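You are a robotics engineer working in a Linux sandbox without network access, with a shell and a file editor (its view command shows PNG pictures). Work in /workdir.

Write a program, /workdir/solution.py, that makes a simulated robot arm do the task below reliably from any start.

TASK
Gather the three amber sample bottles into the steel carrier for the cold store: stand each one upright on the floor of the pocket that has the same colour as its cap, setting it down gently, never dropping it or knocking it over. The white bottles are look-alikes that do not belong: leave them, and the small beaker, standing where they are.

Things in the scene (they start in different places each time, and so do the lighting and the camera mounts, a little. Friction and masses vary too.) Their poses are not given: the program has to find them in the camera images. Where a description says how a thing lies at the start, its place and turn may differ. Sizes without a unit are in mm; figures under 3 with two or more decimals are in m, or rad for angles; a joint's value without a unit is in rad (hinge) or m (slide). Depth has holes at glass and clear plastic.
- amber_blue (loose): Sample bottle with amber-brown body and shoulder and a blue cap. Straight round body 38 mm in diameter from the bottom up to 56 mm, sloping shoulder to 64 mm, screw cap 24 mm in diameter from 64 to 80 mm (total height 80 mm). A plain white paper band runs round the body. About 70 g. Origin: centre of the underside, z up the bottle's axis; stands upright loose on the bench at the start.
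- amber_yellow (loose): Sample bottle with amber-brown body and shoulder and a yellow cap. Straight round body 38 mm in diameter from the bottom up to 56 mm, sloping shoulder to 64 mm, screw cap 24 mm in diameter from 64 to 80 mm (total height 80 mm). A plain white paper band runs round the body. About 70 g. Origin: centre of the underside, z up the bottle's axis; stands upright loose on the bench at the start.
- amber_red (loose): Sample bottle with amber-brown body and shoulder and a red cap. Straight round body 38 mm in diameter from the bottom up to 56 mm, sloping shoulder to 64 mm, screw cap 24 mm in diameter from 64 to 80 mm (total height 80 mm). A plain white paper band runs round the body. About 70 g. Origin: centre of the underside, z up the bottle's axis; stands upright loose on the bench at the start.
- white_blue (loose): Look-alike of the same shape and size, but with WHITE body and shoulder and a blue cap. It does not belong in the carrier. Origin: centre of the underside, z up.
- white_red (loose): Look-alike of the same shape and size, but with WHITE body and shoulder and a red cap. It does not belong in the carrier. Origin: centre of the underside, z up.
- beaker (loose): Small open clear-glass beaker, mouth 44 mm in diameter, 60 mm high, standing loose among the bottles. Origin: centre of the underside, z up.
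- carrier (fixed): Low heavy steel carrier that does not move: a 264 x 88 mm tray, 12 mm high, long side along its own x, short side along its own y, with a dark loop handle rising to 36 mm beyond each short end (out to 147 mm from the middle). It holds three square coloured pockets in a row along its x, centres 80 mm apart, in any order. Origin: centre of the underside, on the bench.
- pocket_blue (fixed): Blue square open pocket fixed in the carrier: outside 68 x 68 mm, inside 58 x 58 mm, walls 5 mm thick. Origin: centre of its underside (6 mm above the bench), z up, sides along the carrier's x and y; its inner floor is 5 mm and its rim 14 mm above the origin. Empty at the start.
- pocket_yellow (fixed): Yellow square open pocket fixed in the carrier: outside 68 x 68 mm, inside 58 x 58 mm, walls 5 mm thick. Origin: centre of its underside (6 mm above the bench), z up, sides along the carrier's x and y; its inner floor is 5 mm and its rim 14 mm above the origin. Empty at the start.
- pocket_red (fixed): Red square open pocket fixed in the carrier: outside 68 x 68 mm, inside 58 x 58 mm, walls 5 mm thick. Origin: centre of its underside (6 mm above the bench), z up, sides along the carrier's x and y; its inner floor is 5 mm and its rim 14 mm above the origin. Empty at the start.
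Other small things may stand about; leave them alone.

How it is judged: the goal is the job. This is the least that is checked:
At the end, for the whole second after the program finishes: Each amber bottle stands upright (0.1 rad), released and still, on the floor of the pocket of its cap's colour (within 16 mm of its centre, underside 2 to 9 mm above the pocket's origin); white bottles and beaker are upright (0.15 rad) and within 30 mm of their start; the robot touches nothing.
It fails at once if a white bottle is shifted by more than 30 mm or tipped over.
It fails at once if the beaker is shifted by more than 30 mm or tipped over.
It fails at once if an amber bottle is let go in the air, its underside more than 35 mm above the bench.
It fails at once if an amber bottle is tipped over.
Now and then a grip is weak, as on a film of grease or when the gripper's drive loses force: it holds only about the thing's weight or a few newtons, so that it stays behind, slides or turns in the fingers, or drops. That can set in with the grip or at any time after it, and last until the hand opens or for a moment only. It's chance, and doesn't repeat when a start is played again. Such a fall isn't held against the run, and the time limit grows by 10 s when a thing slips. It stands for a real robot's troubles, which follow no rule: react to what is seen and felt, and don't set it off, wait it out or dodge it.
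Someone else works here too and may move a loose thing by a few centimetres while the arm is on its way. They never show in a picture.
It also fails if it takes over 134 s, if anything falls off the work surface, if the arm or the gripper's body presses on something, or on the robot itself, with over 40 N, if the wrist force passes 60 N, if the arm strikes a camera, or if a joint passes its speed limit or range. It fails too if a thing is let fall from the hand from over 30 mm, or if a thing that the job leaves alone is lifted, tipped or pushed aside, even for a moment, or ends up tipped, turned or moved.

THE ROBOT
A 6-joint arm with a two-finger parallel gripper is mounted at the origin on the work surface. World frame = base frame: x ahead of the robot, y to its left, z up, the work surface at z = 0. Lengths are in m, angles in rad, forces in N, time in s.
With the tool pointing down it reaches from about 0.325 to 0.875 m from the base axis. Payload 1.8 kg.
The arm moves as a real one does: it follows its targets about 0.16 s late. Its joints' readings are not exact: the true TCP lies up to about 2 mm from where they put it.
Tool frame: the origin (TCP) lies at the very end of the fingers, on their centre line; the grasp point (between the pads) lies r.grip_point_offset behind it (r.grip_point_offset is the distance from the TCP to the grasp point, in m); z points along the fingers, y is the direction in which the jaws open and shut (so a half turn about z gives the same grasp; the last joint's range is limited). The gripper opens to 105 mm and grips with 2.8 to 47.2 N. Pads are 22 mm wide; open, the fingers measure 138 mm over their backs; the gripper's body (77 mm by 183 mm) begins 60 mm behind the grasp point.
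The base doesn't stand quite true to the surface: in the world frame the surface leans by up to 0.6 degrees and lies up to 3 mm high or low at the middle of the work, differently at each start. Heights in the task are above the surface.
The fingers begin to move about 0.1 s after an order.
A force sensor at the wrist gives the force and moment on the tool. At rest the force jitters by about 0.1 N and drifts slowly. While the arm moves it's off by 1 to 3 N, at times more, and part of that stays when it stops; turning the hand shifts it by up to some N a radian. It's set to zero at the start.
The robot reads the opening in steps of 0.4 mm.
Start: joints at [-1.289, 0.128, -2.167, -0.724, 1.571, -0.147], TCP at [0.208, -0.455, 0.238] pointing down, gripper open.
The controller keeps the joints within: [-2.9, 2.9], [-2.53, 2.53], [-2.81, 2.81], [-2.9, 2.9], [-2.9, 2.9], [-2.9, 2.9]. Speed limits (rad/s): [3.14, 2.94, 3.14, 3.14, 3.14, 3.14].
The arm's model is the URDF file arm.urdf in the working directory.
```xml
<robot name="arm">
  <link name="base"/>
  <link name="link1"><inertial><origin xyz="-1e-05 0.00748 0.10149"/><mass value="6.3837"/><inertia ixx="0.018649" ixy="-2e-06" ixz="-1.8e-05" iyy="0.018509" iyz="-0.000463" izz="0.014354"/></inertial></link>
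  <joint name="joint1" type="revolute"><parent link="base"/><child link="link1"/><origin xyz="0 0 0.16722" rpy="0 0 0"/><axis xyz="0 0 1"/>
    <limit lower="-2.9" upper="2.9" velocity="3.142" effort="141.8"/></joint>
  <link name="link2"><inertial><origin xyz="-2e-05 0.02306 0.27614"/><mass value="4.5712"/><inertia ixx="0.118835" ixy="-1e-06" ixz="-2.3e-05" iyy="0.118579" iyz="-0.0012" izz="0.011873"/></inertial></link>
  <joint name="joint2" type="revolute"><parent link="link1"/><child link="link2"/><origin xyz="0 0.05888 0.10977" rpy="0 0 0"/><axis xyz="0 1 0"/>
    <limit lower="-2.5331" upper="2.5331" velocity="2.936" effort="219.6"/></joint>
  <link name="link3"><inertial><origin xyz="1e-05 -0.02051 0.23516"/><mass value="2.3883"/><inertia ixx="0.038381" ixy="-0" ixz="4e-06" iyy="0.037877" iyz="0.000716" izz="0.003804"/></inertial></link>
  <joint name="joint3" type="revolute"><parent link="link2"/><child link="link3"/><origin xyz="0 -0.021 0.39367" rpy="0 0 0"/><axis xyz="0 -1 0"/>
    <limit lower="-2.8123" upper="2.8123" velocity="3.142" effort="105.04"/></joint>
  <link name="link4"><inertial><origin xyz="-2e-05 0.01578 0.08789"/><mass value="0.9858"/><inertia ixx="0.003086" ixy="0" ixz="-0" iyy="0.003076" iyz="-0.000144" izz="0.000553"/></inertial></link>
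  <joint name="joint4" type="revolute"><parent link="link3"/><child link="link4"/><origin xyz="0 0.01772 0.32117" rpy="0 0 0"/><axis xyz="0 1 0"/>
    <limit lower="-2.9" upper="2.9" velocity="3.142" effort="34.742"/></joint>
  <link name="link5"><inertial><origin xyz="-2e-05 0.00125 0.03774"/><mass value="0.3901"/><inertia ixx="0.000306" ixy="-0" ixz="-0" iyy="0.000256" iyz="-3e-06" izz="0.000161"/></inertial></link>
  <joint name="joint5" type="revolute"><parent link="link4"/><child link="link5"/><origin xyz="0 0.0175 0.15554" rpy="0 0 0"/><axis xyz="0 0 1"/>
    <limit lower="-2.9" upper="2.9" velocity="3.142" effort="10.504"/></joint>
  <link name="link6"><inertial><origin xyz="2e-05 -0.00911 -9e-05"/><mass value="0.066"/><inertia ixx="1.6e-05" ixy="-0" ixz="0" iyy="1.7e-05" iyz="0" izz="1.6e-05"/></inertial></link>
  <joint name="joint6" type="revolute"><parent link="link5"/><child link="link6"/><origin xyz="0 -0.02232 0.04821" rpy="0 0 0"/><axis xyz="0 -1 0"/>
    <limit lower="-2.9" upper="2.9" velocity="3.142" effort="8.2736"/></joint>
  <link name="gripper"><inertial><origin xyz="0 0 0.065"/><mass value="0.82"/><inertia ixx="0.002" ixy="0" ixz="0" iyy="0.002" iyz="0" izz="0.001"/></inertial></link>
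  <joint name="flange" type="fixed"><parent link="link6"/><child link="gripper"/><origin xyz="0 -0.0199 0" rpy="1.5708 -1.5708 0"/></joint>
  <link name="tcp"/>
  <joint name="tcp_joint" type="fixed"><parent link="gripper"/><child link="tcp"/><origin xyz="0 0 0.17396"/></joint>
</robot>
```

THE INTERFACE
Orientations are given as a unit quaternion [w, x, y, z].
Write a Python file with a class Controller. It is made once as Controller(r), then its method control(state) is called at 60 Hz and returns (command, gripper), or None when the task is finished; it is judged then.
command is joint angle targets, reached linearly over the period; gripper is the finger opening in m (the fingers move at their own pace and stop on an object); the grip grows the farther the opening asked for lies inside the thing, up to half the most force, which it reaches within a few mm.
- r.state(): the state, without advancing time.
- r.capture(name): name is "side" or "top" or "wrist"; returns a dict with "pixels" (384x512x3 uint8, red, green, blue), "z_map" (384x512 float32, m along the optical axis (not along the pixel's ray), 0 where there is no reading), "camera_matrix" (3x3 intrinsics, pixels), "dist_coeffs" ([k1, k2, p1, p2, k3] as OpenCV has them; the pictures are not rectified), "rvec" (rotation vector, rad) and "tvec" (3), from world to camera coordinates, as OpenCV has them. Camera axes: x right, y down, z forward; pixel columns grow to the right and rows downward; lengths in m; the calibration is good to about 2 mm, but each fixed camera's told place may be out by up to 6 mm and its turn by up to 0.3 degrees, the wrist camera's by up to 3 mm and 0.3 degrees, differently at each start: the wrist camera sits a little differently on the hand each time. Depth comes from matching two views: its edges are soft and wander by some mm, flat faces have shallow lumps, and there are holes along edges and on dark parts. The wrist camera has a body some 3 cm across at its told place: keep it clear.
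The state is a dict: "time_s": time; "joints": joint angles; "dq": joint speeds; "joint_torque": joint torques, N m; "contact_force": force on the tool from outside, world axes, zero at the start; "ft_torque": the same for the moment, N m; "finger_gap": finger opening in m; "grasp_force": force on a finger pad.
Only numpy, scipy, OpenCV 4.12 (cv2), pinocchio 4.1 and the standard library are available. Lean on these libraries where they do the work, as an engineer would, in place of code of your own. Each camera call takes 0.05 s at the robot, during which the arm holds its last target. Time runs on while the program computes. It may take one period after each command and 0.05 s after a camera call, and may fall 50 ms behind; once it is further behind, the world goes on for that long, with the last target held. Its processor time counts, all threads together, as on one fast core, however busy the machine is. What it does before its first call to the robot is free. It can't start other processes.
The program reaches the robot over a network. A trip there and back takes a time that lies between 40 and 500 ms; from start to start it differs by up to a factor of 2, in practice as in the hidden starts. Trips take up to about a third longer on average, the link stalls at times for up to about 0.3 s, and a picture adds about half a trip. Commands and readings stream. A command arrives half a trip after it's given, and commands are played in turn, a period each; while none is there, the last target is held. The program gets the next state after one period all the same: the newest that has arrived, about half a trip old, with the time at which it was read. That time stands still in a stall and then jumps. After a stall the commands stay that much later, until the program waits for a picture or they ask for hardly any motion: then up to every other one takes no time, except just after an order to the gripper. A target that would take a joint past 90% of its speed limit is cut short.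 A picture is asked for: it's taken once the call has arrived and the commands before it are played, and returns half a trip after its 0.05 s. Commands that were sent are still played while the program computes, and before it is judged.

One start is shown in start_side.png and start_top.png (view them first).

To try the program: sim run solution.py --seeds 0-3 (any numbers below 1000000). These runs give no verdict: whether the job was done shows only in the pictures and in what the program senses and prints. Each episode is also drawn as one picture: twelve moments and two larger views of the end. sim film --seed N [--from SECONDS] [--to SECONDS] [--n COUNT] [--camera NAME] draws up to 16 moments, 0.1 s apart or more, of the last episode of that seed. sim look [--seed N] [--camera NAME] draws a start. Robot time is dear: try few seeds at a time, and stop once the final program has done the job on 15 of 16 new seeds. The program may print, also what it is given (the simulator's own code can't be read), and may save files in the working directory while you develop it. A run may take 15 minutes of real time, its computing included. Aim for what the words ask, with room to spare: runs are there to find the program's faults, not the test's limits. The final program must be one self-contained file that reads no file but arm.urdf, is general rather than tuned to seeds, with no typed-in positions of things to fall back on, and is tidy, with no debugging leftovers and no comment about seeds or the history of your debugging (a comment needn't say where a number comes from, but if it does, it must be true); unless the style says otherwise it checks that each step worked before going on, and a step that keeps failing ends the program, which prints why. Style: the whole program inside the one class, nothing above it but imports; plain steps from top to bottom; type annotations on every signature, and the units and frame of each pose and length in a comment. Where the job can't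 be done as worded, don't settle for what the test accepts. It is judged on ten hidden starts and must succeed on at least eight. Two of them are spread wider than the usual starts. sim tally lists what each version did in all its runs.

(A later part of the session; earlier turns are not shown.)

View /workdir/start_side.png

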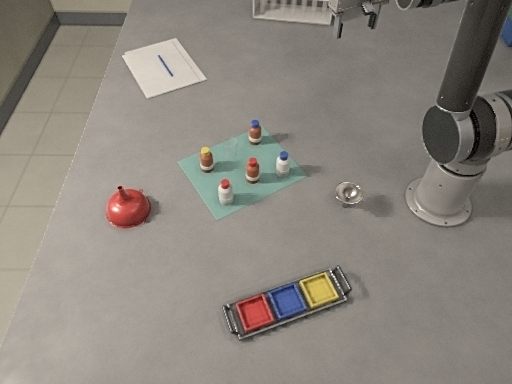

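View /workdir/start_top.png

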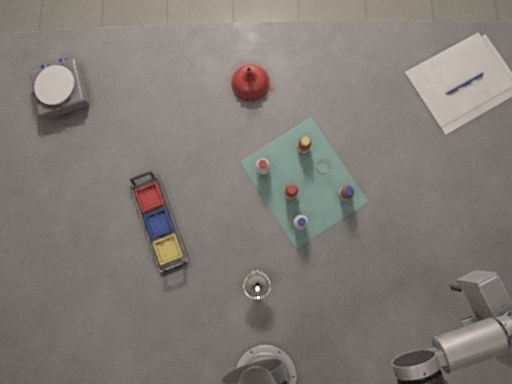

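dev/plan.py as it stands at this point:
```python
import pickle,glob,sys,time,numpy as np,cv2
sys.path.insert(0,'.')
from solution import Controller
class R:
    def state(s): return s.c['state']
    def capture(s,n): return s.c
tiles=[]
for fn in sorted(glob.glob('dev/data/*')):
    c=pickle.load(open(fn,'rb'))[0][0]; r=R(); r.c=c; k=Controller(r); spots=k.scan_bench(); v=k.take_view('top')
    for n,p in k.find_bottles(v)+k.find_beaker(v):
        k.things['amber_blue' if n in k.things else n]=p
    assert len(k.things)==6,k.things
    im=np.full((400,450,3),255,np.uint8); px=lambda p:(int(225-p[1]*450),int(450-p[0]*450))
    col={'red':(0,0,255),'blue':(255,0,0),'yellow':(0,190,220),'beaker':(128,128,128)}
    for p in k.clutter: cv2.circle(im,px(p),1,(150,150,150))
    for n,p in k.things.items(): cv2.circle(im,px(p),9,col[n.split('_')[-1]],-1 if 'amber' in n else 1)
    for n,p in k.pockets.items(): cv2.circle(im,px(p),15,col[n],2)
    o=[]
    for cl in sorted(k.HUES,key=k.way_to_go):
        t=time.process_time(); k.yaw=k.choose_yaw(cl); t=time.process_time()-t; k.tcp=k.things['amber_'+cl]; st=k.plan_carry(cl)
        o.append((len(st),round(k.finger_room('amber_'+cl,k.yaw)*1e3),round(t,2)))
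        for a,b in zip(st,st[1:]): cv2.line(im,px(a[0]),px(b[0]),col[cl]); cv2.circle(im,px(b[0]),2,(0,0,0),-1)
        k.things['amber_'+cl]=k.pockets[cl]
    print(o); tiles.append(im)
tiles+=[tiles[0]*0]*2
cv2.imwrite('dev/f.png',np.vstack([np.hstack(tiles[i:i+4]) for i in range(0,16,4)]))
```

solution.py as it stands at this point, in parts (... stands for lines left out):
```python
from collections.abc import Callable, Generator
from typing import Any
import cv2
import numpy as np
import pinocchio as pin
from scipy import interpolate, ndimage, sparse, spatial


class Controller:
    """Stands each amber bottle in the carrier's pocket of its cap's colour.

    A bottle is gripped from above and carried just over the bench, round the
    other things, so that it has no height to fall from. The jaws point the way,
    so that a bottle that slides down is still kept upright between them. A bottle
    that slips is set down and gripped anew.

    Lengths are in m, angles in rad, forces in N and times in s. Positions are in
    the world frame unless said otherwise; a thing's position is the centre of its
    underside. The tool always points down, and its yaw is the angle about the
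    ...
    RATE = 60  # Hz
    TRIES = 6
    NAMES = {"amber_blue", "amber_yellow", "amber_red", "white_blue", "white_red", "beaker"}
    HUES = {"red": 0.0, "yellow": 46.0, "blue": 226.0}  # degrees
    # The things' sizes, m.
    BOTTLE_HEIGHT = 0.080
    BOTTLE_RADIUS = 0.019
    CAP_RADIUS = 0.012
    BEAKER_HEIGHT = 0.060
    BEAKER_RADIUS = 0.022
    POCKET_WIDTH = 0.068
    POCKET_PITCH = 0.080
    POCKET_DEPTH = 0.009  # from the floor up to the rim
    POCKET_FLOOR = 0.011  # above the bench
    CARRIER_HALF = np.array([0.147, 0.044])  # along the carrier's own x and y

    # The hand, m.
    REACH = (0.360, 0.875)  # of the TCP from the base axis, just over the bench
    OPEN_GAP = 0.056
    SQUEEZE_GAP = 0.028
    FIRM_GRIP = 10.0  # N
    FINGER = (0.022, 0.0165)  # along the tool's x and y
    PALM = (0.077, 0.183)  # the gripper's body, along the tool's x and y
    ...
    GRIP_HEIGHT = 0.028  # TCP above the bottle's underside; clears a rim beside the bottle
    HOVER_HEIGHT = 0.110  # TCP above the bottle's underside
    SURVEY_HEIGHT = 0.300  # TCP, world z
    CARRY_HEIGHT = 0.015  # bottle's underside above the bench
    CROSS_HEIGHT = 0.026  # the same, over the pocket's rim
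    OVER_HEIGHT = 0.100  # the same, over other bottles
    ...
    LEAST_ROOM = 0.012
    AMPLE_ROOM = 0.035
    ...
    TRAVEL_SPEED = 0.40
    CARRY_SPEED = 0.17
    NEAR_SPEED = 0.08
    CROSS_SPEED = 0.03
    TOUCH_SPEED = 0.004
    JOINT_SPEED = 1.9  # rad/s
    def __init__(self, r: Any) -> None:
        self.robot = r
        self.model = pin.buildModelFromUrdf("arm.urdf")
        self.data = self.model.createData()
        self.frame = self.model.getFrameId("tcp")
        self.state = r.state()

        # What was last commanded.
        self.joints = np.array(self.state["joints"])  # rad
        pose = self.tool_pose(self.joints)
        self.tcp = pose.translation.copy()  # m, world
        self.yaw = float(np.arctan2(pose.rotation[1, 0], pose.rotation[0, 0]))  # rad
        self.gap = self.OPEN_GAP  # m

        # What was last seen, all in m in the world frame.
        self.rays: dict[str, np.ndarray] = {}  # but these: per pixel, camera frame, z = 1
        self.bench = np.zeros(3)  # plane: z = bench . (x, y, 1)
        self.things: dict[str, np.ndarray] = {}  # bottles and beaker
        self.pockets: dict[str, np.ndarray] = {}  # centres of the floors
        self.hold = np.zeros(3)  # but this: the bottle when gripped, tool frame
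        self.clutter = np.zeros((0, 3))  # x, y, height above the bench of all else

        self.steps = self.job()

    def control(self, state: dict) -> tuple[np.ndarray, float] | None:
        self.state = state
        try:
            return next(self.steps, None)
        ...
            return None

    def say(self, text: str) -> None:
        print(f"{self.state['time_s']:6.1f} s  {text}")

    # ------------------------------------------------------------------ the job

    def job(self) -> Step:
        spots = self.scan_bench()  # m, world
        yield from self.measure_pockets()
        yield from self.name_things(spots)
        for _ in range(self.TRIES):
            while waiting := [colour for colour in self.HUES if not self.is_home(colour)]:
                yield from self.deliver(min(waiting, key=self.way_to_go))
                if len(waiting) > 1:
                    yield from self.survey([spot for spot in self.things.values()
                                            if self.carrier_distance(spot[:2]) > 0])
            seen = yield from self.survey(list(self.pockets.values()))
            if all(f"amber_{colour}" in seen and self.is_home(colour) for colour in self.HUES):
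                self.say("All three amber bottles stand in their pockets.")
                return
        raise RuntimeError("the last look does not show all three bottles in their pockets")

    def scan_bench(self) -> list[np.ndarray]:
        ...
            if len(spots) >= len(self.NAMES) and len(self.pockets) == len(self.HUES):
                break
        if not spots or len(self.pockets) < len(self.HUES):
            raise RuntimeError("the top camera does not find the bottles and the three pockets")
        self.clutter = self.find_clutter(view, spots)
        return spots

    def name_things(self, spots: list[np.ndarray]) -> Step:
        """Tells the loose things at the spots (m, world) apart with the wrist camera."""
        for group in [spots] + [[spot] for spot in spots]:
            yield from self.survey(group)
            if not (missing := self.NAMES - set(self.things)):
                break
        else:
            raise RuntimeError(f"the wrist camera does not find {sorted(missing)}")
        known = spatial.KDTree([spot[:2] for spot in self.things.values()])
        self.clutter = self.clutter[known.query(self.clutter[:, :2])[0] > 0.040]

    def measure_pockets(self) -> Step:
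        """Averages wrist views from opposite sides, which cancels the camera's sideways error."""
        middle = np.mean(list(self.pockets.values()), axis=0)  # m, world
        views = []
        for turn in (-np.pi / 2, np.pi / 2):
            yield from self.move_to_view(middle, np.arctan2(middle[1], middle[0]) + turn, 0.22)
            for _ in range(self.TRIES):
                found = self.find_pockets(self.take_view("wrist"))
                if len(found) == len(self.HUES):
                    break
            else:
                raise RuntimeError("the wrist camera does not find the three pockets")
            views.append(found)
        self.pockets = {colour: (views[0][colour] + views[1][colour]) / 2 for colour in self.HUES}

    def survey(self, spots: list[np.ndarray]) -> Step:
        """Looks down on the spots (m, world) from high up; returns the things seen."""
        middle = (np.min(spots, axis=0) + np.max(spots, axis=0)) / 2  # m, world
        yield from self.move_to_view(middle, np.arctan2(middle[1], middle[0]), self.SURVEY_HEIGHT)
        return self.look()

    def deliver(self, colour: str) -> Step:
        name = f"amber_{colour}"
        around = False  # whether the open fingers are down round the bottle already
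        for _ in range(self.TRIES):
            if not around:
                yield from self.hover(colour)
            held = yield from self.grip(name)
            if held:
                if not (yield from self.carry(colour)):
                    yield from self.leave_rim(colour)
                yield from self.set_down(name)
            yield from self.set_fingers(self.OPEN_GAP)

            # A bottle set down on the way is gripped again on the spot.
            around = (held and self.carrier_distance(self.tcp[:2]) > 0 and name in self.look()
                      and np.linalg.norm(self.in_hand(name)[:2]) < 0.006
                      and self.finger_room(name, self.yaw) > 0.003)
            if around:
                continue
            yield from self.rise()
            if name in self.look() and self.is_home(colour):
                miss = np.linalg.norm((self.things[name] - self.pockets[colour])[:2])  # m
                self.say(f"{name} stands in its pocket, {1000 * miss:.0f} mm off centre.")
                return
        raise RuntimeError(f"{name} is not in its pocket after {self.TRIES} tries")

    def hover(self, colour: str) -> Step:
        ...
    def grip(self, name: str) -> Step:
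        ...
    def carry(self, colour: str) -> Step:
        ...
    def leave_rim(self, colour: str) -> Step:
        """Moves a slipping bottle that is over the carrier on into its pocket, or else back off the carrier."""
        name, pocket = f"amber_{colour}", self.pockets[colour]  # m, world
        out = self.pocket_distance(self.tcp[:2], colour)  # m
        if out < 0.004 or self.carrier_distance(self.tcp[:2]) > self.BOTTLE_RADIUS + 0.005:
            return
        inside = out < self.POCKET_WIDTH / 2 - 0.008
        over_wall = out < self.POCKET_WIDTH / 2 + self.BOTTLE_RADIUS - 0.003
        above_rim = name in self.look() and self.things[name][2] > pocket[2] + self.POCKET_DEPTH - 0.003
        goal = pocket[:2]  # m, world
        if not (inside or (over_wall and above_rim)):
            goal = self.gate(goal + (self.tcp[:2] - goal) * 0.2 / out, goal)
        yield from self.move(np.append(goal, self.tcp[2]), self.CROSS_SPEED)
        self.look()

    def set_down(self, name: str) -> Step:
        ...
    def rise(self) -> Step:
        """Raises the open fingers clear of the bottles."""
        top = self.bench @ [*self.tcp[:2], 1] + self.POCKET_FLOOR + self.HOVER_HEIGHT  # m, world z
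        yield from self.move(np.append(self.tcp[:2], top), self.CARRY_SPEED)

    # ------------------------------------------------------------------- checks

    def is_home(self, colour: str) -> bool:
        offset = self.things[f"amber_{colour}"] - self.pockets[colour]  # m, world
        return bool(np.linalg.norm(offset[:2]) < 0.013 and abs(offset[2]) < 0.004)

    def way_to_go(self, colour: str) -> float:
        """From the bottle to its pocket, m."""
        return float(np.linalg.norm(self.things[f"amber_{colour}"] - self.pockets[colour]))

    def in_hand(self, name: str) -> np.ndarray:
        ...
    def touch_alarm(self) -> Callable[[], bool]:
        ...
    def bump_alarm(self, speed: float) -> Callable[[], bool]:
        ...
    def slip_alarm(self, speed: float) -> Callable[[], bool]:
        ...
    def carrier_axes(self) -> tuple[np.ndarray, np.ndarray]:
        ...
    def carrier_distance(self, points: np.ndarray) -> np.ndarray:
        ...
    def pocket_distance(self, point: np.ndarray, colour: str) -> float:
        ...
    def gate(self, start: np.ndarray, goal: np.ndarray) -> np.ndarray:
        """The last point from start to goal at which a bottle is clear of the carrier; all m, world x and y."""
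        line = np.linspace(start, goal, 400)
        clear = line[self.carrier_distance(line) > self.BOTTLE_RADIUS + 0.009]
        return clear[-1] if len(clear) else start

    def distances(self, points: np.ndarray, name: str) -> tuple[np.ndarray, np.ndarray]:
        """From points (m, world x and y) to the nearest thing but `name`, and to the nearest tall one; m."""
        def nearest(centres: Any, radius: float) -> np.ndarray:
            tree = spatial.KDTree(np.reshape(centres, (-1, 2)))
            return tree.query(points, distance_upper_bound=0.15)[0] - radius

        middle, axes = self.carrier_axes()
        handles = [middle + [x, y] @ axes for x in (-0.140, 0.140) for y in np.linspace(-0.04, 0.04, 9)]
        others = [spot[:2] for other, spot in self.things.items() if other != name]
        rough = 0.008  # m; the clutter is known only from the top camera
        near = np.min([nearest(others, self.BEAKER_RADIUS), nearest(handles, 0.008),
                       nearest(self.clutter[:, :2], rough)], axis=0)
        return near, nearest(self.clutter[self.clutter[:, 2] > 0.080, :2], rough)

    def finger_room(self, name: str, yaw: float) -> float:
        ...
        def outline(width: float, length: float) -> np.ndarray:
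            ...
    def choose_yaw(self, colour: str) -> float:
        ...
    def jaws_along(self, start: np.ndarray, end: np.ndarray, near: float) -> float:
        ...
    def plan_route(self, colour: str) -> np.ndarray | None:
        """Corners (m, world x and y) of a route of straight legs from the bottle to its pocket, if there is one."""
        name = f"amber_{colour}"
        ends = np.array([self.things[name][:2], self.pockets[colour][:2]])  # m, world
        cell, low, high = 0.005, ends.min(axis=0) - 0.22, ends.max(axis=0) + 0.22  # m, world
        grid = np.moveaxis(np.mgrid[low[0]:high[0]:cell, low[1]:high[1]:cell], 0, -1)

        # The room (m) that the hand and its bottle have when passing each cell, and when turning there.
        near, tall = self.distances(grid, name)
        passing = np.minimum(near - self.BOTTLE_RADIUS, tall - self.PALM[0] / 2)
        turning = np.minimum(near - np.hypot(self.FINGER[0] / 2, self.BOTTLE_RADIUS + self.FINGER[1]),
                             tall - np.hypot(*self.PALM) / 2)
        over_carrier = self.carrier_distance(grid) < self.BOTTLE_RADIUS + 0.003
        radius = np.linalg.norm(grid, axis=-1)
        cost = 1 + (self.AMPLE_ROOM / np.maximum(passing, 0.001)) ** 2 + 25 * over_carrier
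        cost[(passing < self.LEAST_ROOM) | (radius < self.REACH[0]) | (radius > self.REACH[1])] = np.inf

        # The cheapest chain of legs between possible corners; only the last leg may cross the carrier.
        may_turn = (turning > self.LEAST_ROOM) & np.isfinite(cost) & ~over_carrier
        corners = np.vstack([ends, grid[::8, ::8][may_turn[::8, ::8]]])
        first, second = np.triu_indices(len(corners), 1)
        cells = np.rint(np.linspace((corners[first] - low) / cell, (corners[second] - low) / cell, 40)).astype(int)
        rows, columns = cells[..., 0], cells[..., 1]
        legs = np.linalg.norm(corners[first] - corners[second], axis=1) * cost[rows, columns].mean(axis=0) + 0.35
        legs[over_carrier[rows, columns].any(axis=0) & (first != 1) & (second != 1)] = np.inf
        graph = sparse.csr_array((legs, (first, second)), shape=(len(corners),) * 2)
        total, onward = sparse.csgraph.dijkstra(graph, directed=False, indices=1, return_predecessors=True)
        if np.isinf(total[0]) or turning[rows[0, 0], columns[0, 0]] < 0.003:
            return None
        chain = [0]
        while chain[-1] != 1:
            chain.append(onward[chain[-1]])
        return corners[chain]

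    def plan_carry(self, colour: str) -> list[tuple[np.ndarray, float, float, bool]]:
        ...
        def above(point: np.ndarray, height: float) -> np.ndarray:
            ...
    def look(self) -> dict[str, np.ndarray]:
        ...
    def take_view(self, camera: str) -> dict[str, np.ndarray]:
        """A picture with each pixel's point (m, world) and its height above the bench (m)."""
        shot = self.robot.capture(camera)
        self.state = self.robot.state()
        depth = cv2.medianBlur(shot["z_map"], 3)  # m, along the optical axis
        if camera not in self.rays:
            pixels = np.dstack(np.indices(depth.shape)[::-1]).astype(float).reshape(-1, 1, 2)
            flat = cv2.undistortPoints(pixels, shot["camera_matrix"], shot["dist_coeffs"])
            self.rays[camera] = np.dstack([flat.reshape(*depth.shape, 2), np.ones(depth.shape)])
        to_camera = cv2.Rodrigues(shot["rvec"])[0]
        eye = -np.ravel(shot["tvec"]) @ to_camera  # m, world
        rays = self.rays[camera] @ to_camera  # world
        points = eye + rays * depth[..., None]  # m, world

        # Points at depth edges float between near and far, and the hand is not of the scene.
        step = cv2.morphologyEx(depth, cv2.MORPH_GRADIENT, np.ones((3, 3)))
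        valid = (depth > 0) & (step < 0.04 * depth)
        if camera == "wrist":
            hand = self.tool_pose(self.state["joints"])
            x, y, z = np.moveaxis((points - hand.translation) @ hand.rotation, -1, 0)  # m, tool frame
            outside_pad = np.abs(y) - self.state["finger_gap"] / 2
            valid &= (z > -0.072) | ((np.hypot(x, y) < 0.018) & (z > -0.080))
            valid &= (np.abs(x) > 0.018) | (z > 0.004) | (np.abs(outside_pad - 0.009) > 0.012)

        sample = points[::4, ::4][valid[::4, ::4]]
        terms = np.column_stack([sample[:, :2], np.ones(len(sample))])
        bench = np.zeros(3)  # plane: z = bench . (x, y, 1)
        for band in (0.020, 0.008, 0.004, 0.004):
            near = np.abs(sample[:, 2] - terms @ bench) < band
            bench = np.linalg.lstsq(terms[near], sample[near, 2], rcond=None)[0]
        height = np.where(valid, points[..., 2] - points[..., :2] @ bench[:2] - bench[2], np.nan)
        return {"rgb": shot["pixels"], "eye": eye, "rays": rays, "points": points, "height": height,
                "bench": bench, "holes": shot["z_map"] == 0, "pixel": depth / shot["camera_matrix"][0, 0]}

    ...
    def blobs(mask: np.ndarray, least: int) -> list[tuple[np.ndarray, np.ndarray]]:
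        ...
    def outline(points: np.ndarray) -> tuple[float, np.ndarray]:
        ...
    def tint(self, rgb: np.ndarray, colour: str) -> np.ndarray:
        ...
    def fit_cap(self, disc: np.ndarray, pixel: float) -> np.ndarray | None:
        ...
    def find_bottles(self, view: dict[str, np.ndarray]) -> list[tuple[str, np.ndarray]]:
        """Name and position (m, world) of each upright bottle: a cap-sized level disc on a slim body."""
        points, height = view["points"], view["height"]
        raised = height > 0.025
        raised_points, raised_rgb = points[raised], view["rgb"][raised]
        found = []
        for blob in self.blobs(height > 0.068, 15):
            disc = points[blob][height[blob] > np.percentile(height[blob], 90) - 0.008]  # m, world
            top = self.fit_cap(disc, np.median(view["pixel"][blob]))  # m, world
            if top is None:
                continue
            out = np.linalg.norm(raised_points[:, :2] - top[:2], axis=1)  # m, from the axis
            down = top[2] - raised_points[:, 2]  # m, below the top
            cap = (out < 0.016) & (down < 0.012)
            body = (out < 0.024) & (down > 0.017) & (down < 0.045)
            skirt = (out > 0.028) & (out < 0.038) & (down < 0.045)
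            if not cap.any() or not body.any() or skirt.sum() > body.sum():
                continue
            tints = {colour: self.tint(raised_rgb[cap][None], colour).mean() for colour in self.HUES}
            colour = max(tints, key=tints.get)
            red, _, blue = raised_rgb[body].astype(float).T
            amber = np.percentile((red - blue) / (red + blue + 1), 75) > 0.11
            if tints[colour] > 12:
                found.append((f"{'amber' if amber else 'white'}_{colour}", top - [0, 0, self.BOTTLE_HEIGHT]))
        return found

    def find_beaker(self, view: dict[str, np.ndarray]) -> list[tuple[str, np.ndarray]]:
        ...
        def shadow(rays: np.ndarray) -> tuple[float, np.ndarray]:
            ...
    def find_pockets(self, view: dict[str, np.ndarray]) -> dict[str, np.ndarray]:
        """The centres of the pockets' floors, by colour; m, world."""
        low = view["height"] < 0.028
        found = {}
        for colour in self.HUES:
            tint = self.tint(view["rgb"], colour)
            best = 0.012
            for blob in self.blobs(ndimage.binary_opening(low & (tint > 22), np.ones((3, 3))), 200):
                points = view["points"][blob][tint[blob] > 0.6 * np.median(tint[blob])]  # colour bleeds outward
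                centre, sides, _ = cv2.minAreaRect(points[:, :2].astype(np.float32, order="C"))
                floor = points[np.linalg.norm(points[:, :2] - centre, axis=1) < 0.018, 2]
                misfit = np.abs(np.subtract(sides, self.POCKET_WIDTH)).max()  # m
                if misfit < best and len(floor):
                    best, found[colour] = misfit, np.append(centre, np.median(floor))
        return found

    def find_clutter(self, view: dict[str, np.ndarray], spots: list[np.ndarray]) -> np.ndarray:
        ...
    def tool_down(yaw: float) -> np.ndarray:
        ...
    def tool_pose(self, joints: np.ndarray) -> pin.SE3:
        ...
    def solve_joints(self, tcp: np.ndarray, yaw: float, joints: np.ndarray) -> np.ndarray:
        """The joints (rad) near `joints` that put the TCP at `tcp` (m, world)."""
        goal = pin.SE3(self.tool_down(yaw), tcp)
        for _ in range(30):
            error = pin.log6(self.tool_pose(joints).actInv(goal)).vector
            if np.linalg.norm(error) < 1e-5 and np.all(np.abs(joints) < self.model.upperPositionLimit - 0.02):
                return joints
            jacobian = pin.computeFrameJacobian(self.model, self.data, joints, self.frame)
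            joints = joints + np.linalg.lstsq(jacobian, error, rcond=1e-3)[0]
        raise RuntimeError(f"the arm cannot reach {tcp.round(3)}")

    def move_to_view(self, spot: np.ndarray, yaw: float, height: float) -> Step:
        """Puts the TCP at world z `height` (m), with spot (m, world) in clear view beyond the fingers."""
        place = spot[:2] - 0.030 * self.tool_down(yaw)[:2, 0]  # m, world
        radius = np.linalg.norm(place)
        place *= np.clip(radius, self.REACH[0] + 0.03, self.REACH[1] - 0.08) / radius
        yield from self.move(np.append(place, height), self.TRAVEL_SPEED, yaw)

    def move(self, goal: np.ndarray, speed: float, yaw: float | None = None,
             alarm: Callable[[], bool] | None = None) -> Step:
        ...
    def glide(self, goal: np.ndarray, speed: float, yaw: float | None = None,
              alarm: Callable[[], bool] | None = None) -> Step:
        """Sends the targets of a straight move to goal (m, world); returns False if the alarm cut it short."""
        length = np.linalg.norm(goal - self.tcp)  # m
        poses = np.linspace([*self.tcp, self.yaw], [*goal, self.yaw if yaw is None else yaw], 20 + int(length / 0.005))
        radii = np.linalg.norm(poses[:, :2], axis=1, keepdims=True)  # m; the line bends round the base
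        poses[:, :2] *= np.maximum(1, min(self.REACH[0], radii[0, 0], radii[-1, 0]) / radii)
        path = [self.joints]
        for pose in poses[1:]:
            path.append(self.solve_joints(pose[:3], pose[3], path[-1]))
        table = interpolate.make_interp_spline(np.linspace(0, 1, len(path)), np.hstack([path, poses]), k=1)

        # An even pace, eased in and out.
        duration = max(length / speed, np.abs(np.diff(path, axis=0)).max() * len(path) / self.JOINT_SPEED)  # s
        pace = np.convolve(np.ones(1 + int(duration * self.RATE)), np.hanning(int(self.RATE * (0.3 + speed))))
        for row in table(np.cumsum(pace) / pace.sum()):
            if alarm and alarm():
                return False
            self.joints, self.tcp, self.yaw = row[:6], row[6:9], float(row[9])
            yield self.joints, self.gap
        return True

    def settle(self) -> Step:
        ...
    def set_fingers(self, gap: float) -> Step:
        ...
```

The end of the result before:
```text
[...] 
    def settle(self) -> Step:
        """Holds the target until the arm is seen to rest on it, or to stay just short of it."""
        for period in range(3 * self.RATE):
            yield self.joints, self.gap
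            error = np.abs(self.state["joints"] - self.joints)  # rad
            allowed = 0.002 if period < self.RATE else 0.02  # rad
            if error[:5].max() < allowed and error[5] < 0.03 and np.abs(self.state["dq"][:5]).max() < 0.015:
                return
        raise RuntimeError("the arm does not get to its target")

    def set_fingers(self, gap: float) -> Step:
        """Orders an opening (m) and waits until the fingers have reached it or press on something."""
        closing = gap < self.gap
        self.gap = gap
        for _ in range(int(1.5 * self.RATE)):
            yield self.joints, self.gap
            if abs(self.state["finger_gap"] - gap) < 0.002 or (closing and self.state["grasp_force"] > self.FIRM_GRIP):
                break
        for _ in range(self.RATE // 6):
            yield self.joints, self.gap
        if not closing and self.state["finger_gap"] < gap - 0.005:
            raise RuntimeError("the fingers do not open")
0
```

```bash
cd /workdir; cat > dev/c.py <<'E'
import pickle,glob,numpy as np
np.set_printoptions(precision=3,suppress=True,linewidth=200)
for fn in sorted(glob.glob('dev/log/*[0-9][0-9][0-9].pkl'))+sorted(glob.glob('dev/data/p*')):
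    caps=pickle.load(open(fn,'rb'))[0]; o=[]
    for c in caps[:3]:
        m=np.median(c['pixels'][40:220].reshape(-1,3),0); o.append((c['name'],int(m.mean()),str(m/m.mean())))
    print(o)
E
python3 dev/c.py
```

```text
[('top', 126, '[1.024 1.    0.976]'), ('wrist', 128, '[0.997 0.997 1.005]'), ('wrist', 126, '[0.997 0.997 1.005]')]
[('top', 127, '[1.013 1.013 0.974]'), ('wrist', 121, '[1.014 0.997 0.989]'), ('wrist', 122, '[1.014 0.997 0.989]')]
[('top', 123, '[1.011 1.003 0.987]'), ('wrist', 128, '[1.005 0.99  1.005]'), ('wrist', 132, '[1.01  0.987 1.003]')]
[('top', 125, '[1.04 1.   0.96]'), ('wrist', 126, '[1.029 0.989 0.982]'), ('wrist', 122, '[1.025 0.992 0.984]')]
[('top', 115, '[0.994 1.02  0.986]'), ('wrist', 134, '[0.998 1.005 0.998]'), ('wrist', 131, '[0.992 1.008 1.   ]')]
[('top', 117, '[1.011 1.003 0.986]'), ('wrist', 131, '[1.008 0.992 1.   ]'), ('wrist', 132, '[1.003 0.995 1.003]')]
[('top', 116, '[1.006 1.006 0.989]'), ('wrist', 122, '[0.995 1.003 1.003]'), ('wrist', 120, '[0.992 1.    1.008]')]
[('top', 121, '[1.038 0.989 0.973]'), ('side', 143, '[1.037 0.995 0.968]'), ('wrist', 119, '[1.019 0.978 1.003]')]
[('top', 122, '[1.03  0.997 0.973]'), ('side', 128, '[1.029 1.013 0.958]'), ('wrist', 117, '[1.023 0.989 0.989]')]
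```

```bash
cd /workdir; python3 - <<'E'
exec(open('dev/ed.py').read())
sub('    POCKET_PITCH = 0.080\n','')
sub('so that it has no height to fall from.','so that it has little height to fall from.')
rep('        # What was last seen','        self.steps =','''        # What was last seen.
        self.bench = np.zeros(3)  # plane z = bench . (x, y, 1); m, world
        self.things: dict[str, np.ndarray] = {}  # bottles and beaker; m, world
        self.pockets: dict[str, np.ndarray] = {}  # centres of the floors; m, world
        self.clutter = np.zeros((0, 3))  # all else: world x, y and height above the bench; m
        self.hold = np.zeros(3)  # the bottle as it was gripped; m, tool frame

        self.rays: dict[str, np.ndarray] = {}  # each camera's pixel rays at z = 1; camera frame
''')
i=s.index('    def name_things'); j=s.index('    def measure_pockets'); k=s.index('    def survey')
s=s[:i]+s[j:k]+s[i:j]+s[k:]
rep('            yield from self.move_to_view(middle, np.arctan2(middle[1], middle[0]) + turn','                found = self.find_pockets','''            for height in (0.22, 0.26, 0.30):  # m, world z
                yield from self.move_to_view(middle, np.arctan2(middle[1], middle[0]) + turn, height)
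''')
sub('''    def job(self) -> Step:
''','''    def job(self) -> Step:
        """The whole task, from the first picture to the last check."""
''')
sub('''    def deliver(self, colour: str) -> Step:
''','''    def deliver(self, colour: str) -> Step:
        """Takes one amber bottle to its pocket, trying again until it is seen to stand there."""
''')
sub('''    def is_home(self, colour: str) -> bool:
''','''    def is_home(self, colour: str) -> bool:
        """Whether that amber bottle was last seen on the floor of its pocket."""
''')
sub('self.carrier_distance(self.tcp[:2]) > self.BOTTLE_RADIUS + 0.005','self.carrier_distance(self.tcp[:2]) > self.BOTTLE_RADIUS + 0.004')
sub('''        over_carrier = self.carrier_distance(grid) < self.BOTTLE_RADIUS + 0.003
        radius = np.linalg.norm(grid, axis=-1)
        cost = 1 + (self.AMPLE_ROOM / np.maximum(passing, 0.001)) ** 2 + 25 * over_carrier
''','''
        # A cell costs more near things, and much more at the carrier, which is so entered squarely.
        beside = self.carrier_distance(grid) - self.BOTTLE_RADIUS  # m
        over_carrier = beside < 0.006
        radius = np.linalg.norm(grid, axis=-1)  # m
        cost = 1 + (self.AMPLE_ROOM / np.maximum(passing, 0.001)) ** 2 + 4 * (beside < 0.018) + 20 * over_carrier
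''')
sub('''        legs = np.linalg.norm(corners[first] - corners[second], axis=1) * cost[rows, columns].mean(axis=0) + 0.35
''','''        legs = np.linalg.norm(corners[first] - corners[second], axis=1) * cost[rows, columns].mean(axis=0)
        legs += 0.35  # m; a corner takes as long as some way travelled
''')
sub('''        # Points at depth edges float between near and far, and the hand is not of the scene.
''','''        # Points at depth edges float between near and far; those on the hand are not of the scene.
''')
rep('            outside_pad = np.abs(y)','        sample = points','''            outward = np.abs(y) - self.state["finger_gap"] / 2  # m, from a pad's face
            on_finger = (np.abs(x) < 0.018) & (z < 0.004) & (outward > -0.003) & (outward < 0.021)
            valid &= ~on_finger & (z > -0.072)

        # The bench is the plane through the low points.
''')
sub('''        low = view["height"] < 0.028
        found = {}
''','''        low = view["height"] < 0.028
        low_points = view["points"][low]  # m, world
        found = {}
''')
sub('floor = points[np.linalg.norm(points[:, :2] - centre, axis=1) < 0.018, 2]','floor = low_points[np.linalg.norm(low_points[:, :2] - centre, axis=1) < 0.018, 2]  # m, world z')
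sub('skirt = (out > 0.028) & (out < 0.038) & (down < 0.045)','skirt = (out > 0.028) & (out < 0.038) & (down < 0.045)  # empty round a bottle')
sub('        radius = np.linalg.norm(place)\n','        radius = np.linalg.norm(place)  # m\n')
sub('''        length = np.linalg.norm(goal - self.tcp)  # m
''','''        # Joints for closely spaced poses: x, y, z (m, world) and yaw (rad).
        length = np.linalg.norm(goal - self.tcp)  # m
''')
sub('''        goal = pin.SE3(self.tool_down(yaw), tcp)
''','''        goal = pin.SE3(self.tool_down(yaw), tcp)  # m, world
''')
sub('''        line = np.linspace(start, goal, 400)
''','''        line = np.linspace(start, goal, 400)  # m, world
''')
sub('''        def nearest(centres: Any, radius: float) -> np.ndarray:
''','''        def nearest(centres: Any, radius: float) -> np.ndarray:
            """To the nearest of discs with these centres (m, world x and y) and this radius (m); m."""
''')
save()
E
sed -n '/def touch_alarm/,/def look/p' solution.py; python3 dev/plan.py; awk 'length>120' solution.py
```

```text
    def touch_alarm(self) -> Callable[[], bool]:
        """A test, for slow moves, for the hand having been pushed upward since now."""
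        force = self.state["contact_force"][2]  # N
        return lambda: bool(self.state["contact_force"][2] - force > 1.2)

    def bump_alarm(self, speed: float) -> Callable[[], bool]:
        """A test for the hand having run into something since now, when moving at this speed (m/s)."""
        force = np.array(self.state["contact_force"])  # N, world
        limit = 3.0 if speed <= self.CROSS_SPEED else 7.0  # N; the sensor errs more at speed
        return lambda: bool(np.linalg.norm(self.state["contact_force"] - force) > limit)

    def slip_alarm(self, speed: float) -> Callable[[], bool]:
        """A test for the grip having given way, or for a bump at this speed (m/s), since now."""
        gap, bumped = self.state["finger_gap"], self.bump_alarm(speed)
        return lambda: (abs(self.state["finger_gap"] - gap) > 0.001
                        or self.state["grasp_force"] < self.FIRM_GRIP or bumped())

    # ----------------------------------------------------------------- planning

    def carrier_axes(self) -> tuple[np.ndarray, np.ndarray]:
        """The carrier's middle (m, world x and y) and its own x and y axes as rows."""
        centres = np.array(list(self.pockets.values()))[:, :2]
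        middle = centres.mean(axis=0)
        return middle, np.linalg.svd(centres - middle)[2]

    def carrier_distance(self, points: np.ndarray) -> np.ndarray:
        """From points (m, world x and y) to the carrier's outline, 0 inside it; m."""
        middle, axes = self.carrier_axes()
        beyond = np.abs((points - middle) @ axes.T) - self.CARRIER_HALF
        return np.linalg.norm(np.maximum(beyond, 0), axis=-1)

    def pocket_distance(self, point: np.ndarray, colour: str) -> float:
        """From the pocket's centre to a point (m, world x and y), measured square to its walls; m."""
        return float(np.abs(self.carrier_axes()[1] @ (point - self.pockets[colour][:2])).max())

    def gate(self, start: np.ndarray, goal: np.ndarray) -> np.ndarray:
        """The last point from start to goal at which a bottle is clear of the carrier; all m, world x and y."""
        line = np.linspace(start, goal, 400)  # m, world
        clear = line[self.carrier_distance(line) > self.BOTTLE_RADIUS + 0.009]
        return clear[-1] if len(clear) else start

    def distances(self, points: np.ndarray, name: str) -> tuple[np.ndarray, np.ndarray]:
        """From points (m, world x and y) to the nearest thing but `name`, and to the nearest tall one; m."""
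        def nearest(centres: Any, radius: float) -> np.ndarray:
            """To the nearest of discs with these centres (m, world x and y) and this radius (m); m."""
            tree = spatial.KDTree(np.reshape(centres, (-1, 2)))
            return tree.query(points, distance_upper_bound=0.15)[0] - radius

        middle, axes = self.carrier_axes()
        handles = [middle + [x, y] @ axes for x in (-0.140, 0.140) for y in np.linspace(-0.04, 0.04, 9)]
        others = [spot[:2] for other, spot in self.things.items() if other != name]
        rough = 0.008  # m; the clutter is known only from the top camera
        near = np.min([nearest(others, self.BEAKER_RADIUS), nearest(handles, 0.008),
                       nearest(self.clutter[:, :2], rough)], axis=0)
        return near, nearest(self.clutter[self.clutter[:, 2] > 0.080, :2], rough)

    def finger_room(self, name: str, yaw: float) -> float:
        """Room (m) round the open hand when lowered over the bottle at this yaw (rad)."""
        def outline(width: float, length: float) -> np.ndarray:
            """Points of a rectangle (m, along the tool's x and y) round the bottle; m, world x and y."""
            local = np.mgrid[-width / 2:width / 2:5j, -length / 2:length / 2:11j].reshape(2, -1).T
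            return self.things[name][:2] + local @ self.tool_down(yaw)[:2, :2].T

        fingers = outline(self.FINGER[0], self.OPEN_GAP + 2 * self.FINGER[1])
        return min(self.distances(fingers, name)[0].min(), self.distances(outline(*self.PALM), name)[1].min())

    def choose_yaw(self, colour: str) -> float:
        """A yaw (rad) with room for the open fingers and, if may be, the jaws along the route's first leg."""
        name = f"amber_{colour}"
        outward = np.arctan2(self.things[name][1], self.things[name][0])  # rad
        route = self.plan_route(colour)
        best = outward if route is None else self.jaws_along(route[0], route[1], outward)  # rad
        yaws = outward + (best - outward + np.linspace(0, np.pi, 18, endpoint=False) + np.pi / 2) % np.pi - np.pi / 2
        return float(max(yaws, key=lambda yaw: min(self.finger_room(name, yaw), self.LEAST_ROOM)
                         - 0.001 * abs(yaw - best)))

    def jaws_along(self, start: np.ndarray, end: np.ndarray, near: float) -> float:
        """The yaw nearest `near` (rad) that puts the jaws along a leg (m, world x and y) within the wrist's range."""
        yaws = np.arctan2(*(end - start)[::-1]) + np.pi * np.array([-1.5, -0.5, 0.5, 1.5])
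        outward = np.arctan2([start[1], end[1]], [start[0], end[0]])
        return float(min(yaws, key=lambda yaw: (np.abs(yaw - outward).max() > 2.6, abs(yaw - near))))

    def plan_route(self, colour: str) -> np.ndarray | None:
        """Corners (m, world x and y) of a route of straight legs from the bottle to its pocket, if there is one."""
        name = f"amber_{colour}"
        ends = np.array([self.things[name][:2], self.pockets[colour][:2]])  # m, world
        cell, low, high = 0.005, ends.min(axis=0) - 0.22, ends.max(axis=0) + 0.22  # m, world
        grid = np.moveaxis(np.mgrid[low[0]:high[0]:cell, low[1]:high[1]:cell], 0, -1)

        # The room (m) that the hand and its bottle have when passing each cell, and when turning there.
        near, tall = self.distances(grid, name)
        passing = np.minimum(near - self.BOTTLE_RADIUS, tall - self.PALM[0] / 2)
        turning = np.minimum(near - np.hypot(self.FINGER[0] / 2, self.BOTTLE_RADIUS + self.FINGER[1]),
                             tall - np.hypot(*self.PALM) / 2)

        # A cell costs more near things, and much more at the carrier, which is so entered squarely.
        beside = self.carrier_distance(grid) - self.BOTTLE_RADIUS  # m
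        over_carrier = beside < 0.006
        radius = np.linalg.norm(grid, axis=-1)  # m
        cost = 1 + (self.AMPLE_ROOM / np.maximum(passing, 0.001)) ** 2 + 4 * (beside < 0.018) + 20 * over_carrier
        cost[(passing < self.LEAST_ROOM) | (radius < self.REACH[0]) | (radius > self.REACH[1])] = np.inf

        # The cheapest chain of legs between possible corners; only the last leg may cross the carrier.
        may_turn = (turning > self.LEAST_ROOM) & np.isfinite(cost) & ~over_carrier
        corners = np.vstack([ends, grid[::8, ::8][may_turn[::8, ::8]]])
        first, second = np.triu_indices(len(corners), 1)
        cells = np.rint(np.linspace((corners[first] - low) / cell, (corners[second] - low) / cell, 40)).astype(int)
        rows, columns = cells[..., 0], cells[..., 1]
        legs = np.linalg.norm(corners[first] - corners[second], axis=1) * cost[rows, columns].mean(axis=0)
        legs += 0.35  # m; a corner takes as long as some way travelled
        legs[over_carrier[rows, columns].any(axis=0) & (first != 1) & (second != 1)] = np.inf
        graph = sparse.csr_array((legs, (first, second)), shape=(len(corners),) * 2)
        total, onward = sparse.csgraph.dijkstra(graph, directed=False, indices=1, return_predecessors=True)
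        if np.isinf(total[0]) or turning[rows[0, 0], columns[0, 0]] < 0.003:
            return None
        chain = [0]
        while chain[-1] != 1:
            chain.append(onward[chain[-1]])
        return corners[chain]

    def plan_carry(self, colour: str) -> list[tuple[np.ndarray, float, float, bool]]:
        """A carry's moves: bottle's underside (m, world), yaw (rad), speed (m/s), whether to stop and look."""
        start = np.append(self.tcp[:2], self.things[f"amber_{colour}"][2])  # m, world
        goal = self.pockets[colour] - [0, 0, self.POCKET_FLOOR]  # on the bench under the pocket; m, world
        if self.carrier_distance(start[:2]) < self.BOTTLE_RADIUS:
            start[2] = goal[2]

        def above(point: np.ndarray, height: float) -> np.ndarray:
            """`height` (m) above the bench at point (m, world x and y); m, world."""
            behind, ahead = np.linalg.norm(point - start[:2]), np.linalg.norm(point - goal[:2])
            return np.append(point, np.interp(behind, [0, behind + ahead], [start[2], goal[2]]) + height)

        yaw, route = self.yaw, self.plan_route(colour)
        if route is None:
            self.say(f"amber_{colour} is hemmed in; carrying it over the other things.")
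            return [(above(start[:2], self.CARRY_HEIGHT), yaw, self.NEAR_SPEED, True),
                    (above(start[:2], self.OVER_HEIGHT), yaw, self.CARRY_SPEED, False),
                    (above(goal[:2], self.OVER_HEIGHT), yaw, self.CARRY_SPEED, True),
                    (above(goal[:2], self.CROSS_HEIGHT), yaw, self.NEAR_SPEED, True)]

        # Up to the gate: at each corner turn the jaws along the next leg, and look every so often.
        route[0] = start[:2]
        gate = self.gate(route[-2], route[-1])  # m, world
        moves = [(above(start[:2], self.CARRY_HEIGHT), yaw, self.NEAR_SPEED, True)]
        for here, there, end in zip(route, route[1:], [*route[1:-1], gate]):
            yaw = self.jaws_along(here, there, yaw)
            if len(moves) > 1 or abs(yaw - self.yaw) > 0.2:
                moves.append((above(here, self.CARRY_HEIGHT), yaw, self.NEAR_SPEED, True))
            pieces = 1 + int(np.linalg.norm(end - here) / 0.35)
            moves += [(above(point, self.CARRY_HEIGHT), yaw, self.CARRY_SPEED, count < pieces)
                      for count, point in enumerate(np.linspace(here, end, pieces + 1)[1:], start=1)]
        moves.append((above(gate, self.CROSS_HEIGHT), yaw, self.NEAR_SPEED, True))

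        # Look again just over the pocket's wall, before a bottle that has dropped would be pushed over.
        wall, out = self.POCKET_WIDTH / 2 + self.BOTTLE_RADIUS - 0.005, self.pocket_distance(gate, colour)  # m
        if out > wall:
            edge = goal[:2] + (gate - goal[:2]) * wall / out  # m, world
            moves.append((above(edge, self.CROSS_HEIGHT), yaw, self.CROSS_SPEED, True))
        return moves + [(above(goal[:2], self.CROSS_HEIGHT), yaw, self.CROSS_SPEED, True)]

    # ------------------------------------------------------------------- seeing

    def look(self) -> dict[str, np.ndarray]:
[(5, 58, 0.06), (7, 95, 0.06), (5, 54, 0.07)]
[(9, 49, 0.06), (9, 52, 0.06), (7, 29, 0.07)]
[(6, 39, 0.07), (7, 50, 0.07), (8, 65, 0.07)]
[(5, 60, 0.07), (6, 58, 0.07), (8, 42, 0.09)]
[(7, 32, 0.06), (5, 55, 0.06), (7, 102, 0.09)]
[(5, 36, 0.05), (5, 61, 0.06), (7, 49, 0.06)]
[(7, 44, 0.07), (8, 48, 0.07), (8, 53, 0.07)]
[(7, 61, 0.05), (9, 37, 0.05), (7, 89, 0.07)]
[(5, 46, 0.05), (7, 43, 0.05), (7, 44, 0.06)]
[(7, 58, 0.06), (8, 57, 0.06), (8, 45, 0.08)]
[(8, 40, 0.08), (8, 16, 0.09), (6, 51, 0.08)]
[(6, 50, 0.06), (8, 41, 0.07), (8, 95, 0.07)]
[(7, 47, 0.05), (7, 43, 0.06), (5, 35, 0.06)]
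[(6, 46, 0.07), (8, 36, 0.06), (8, 66, 0.1)]
```

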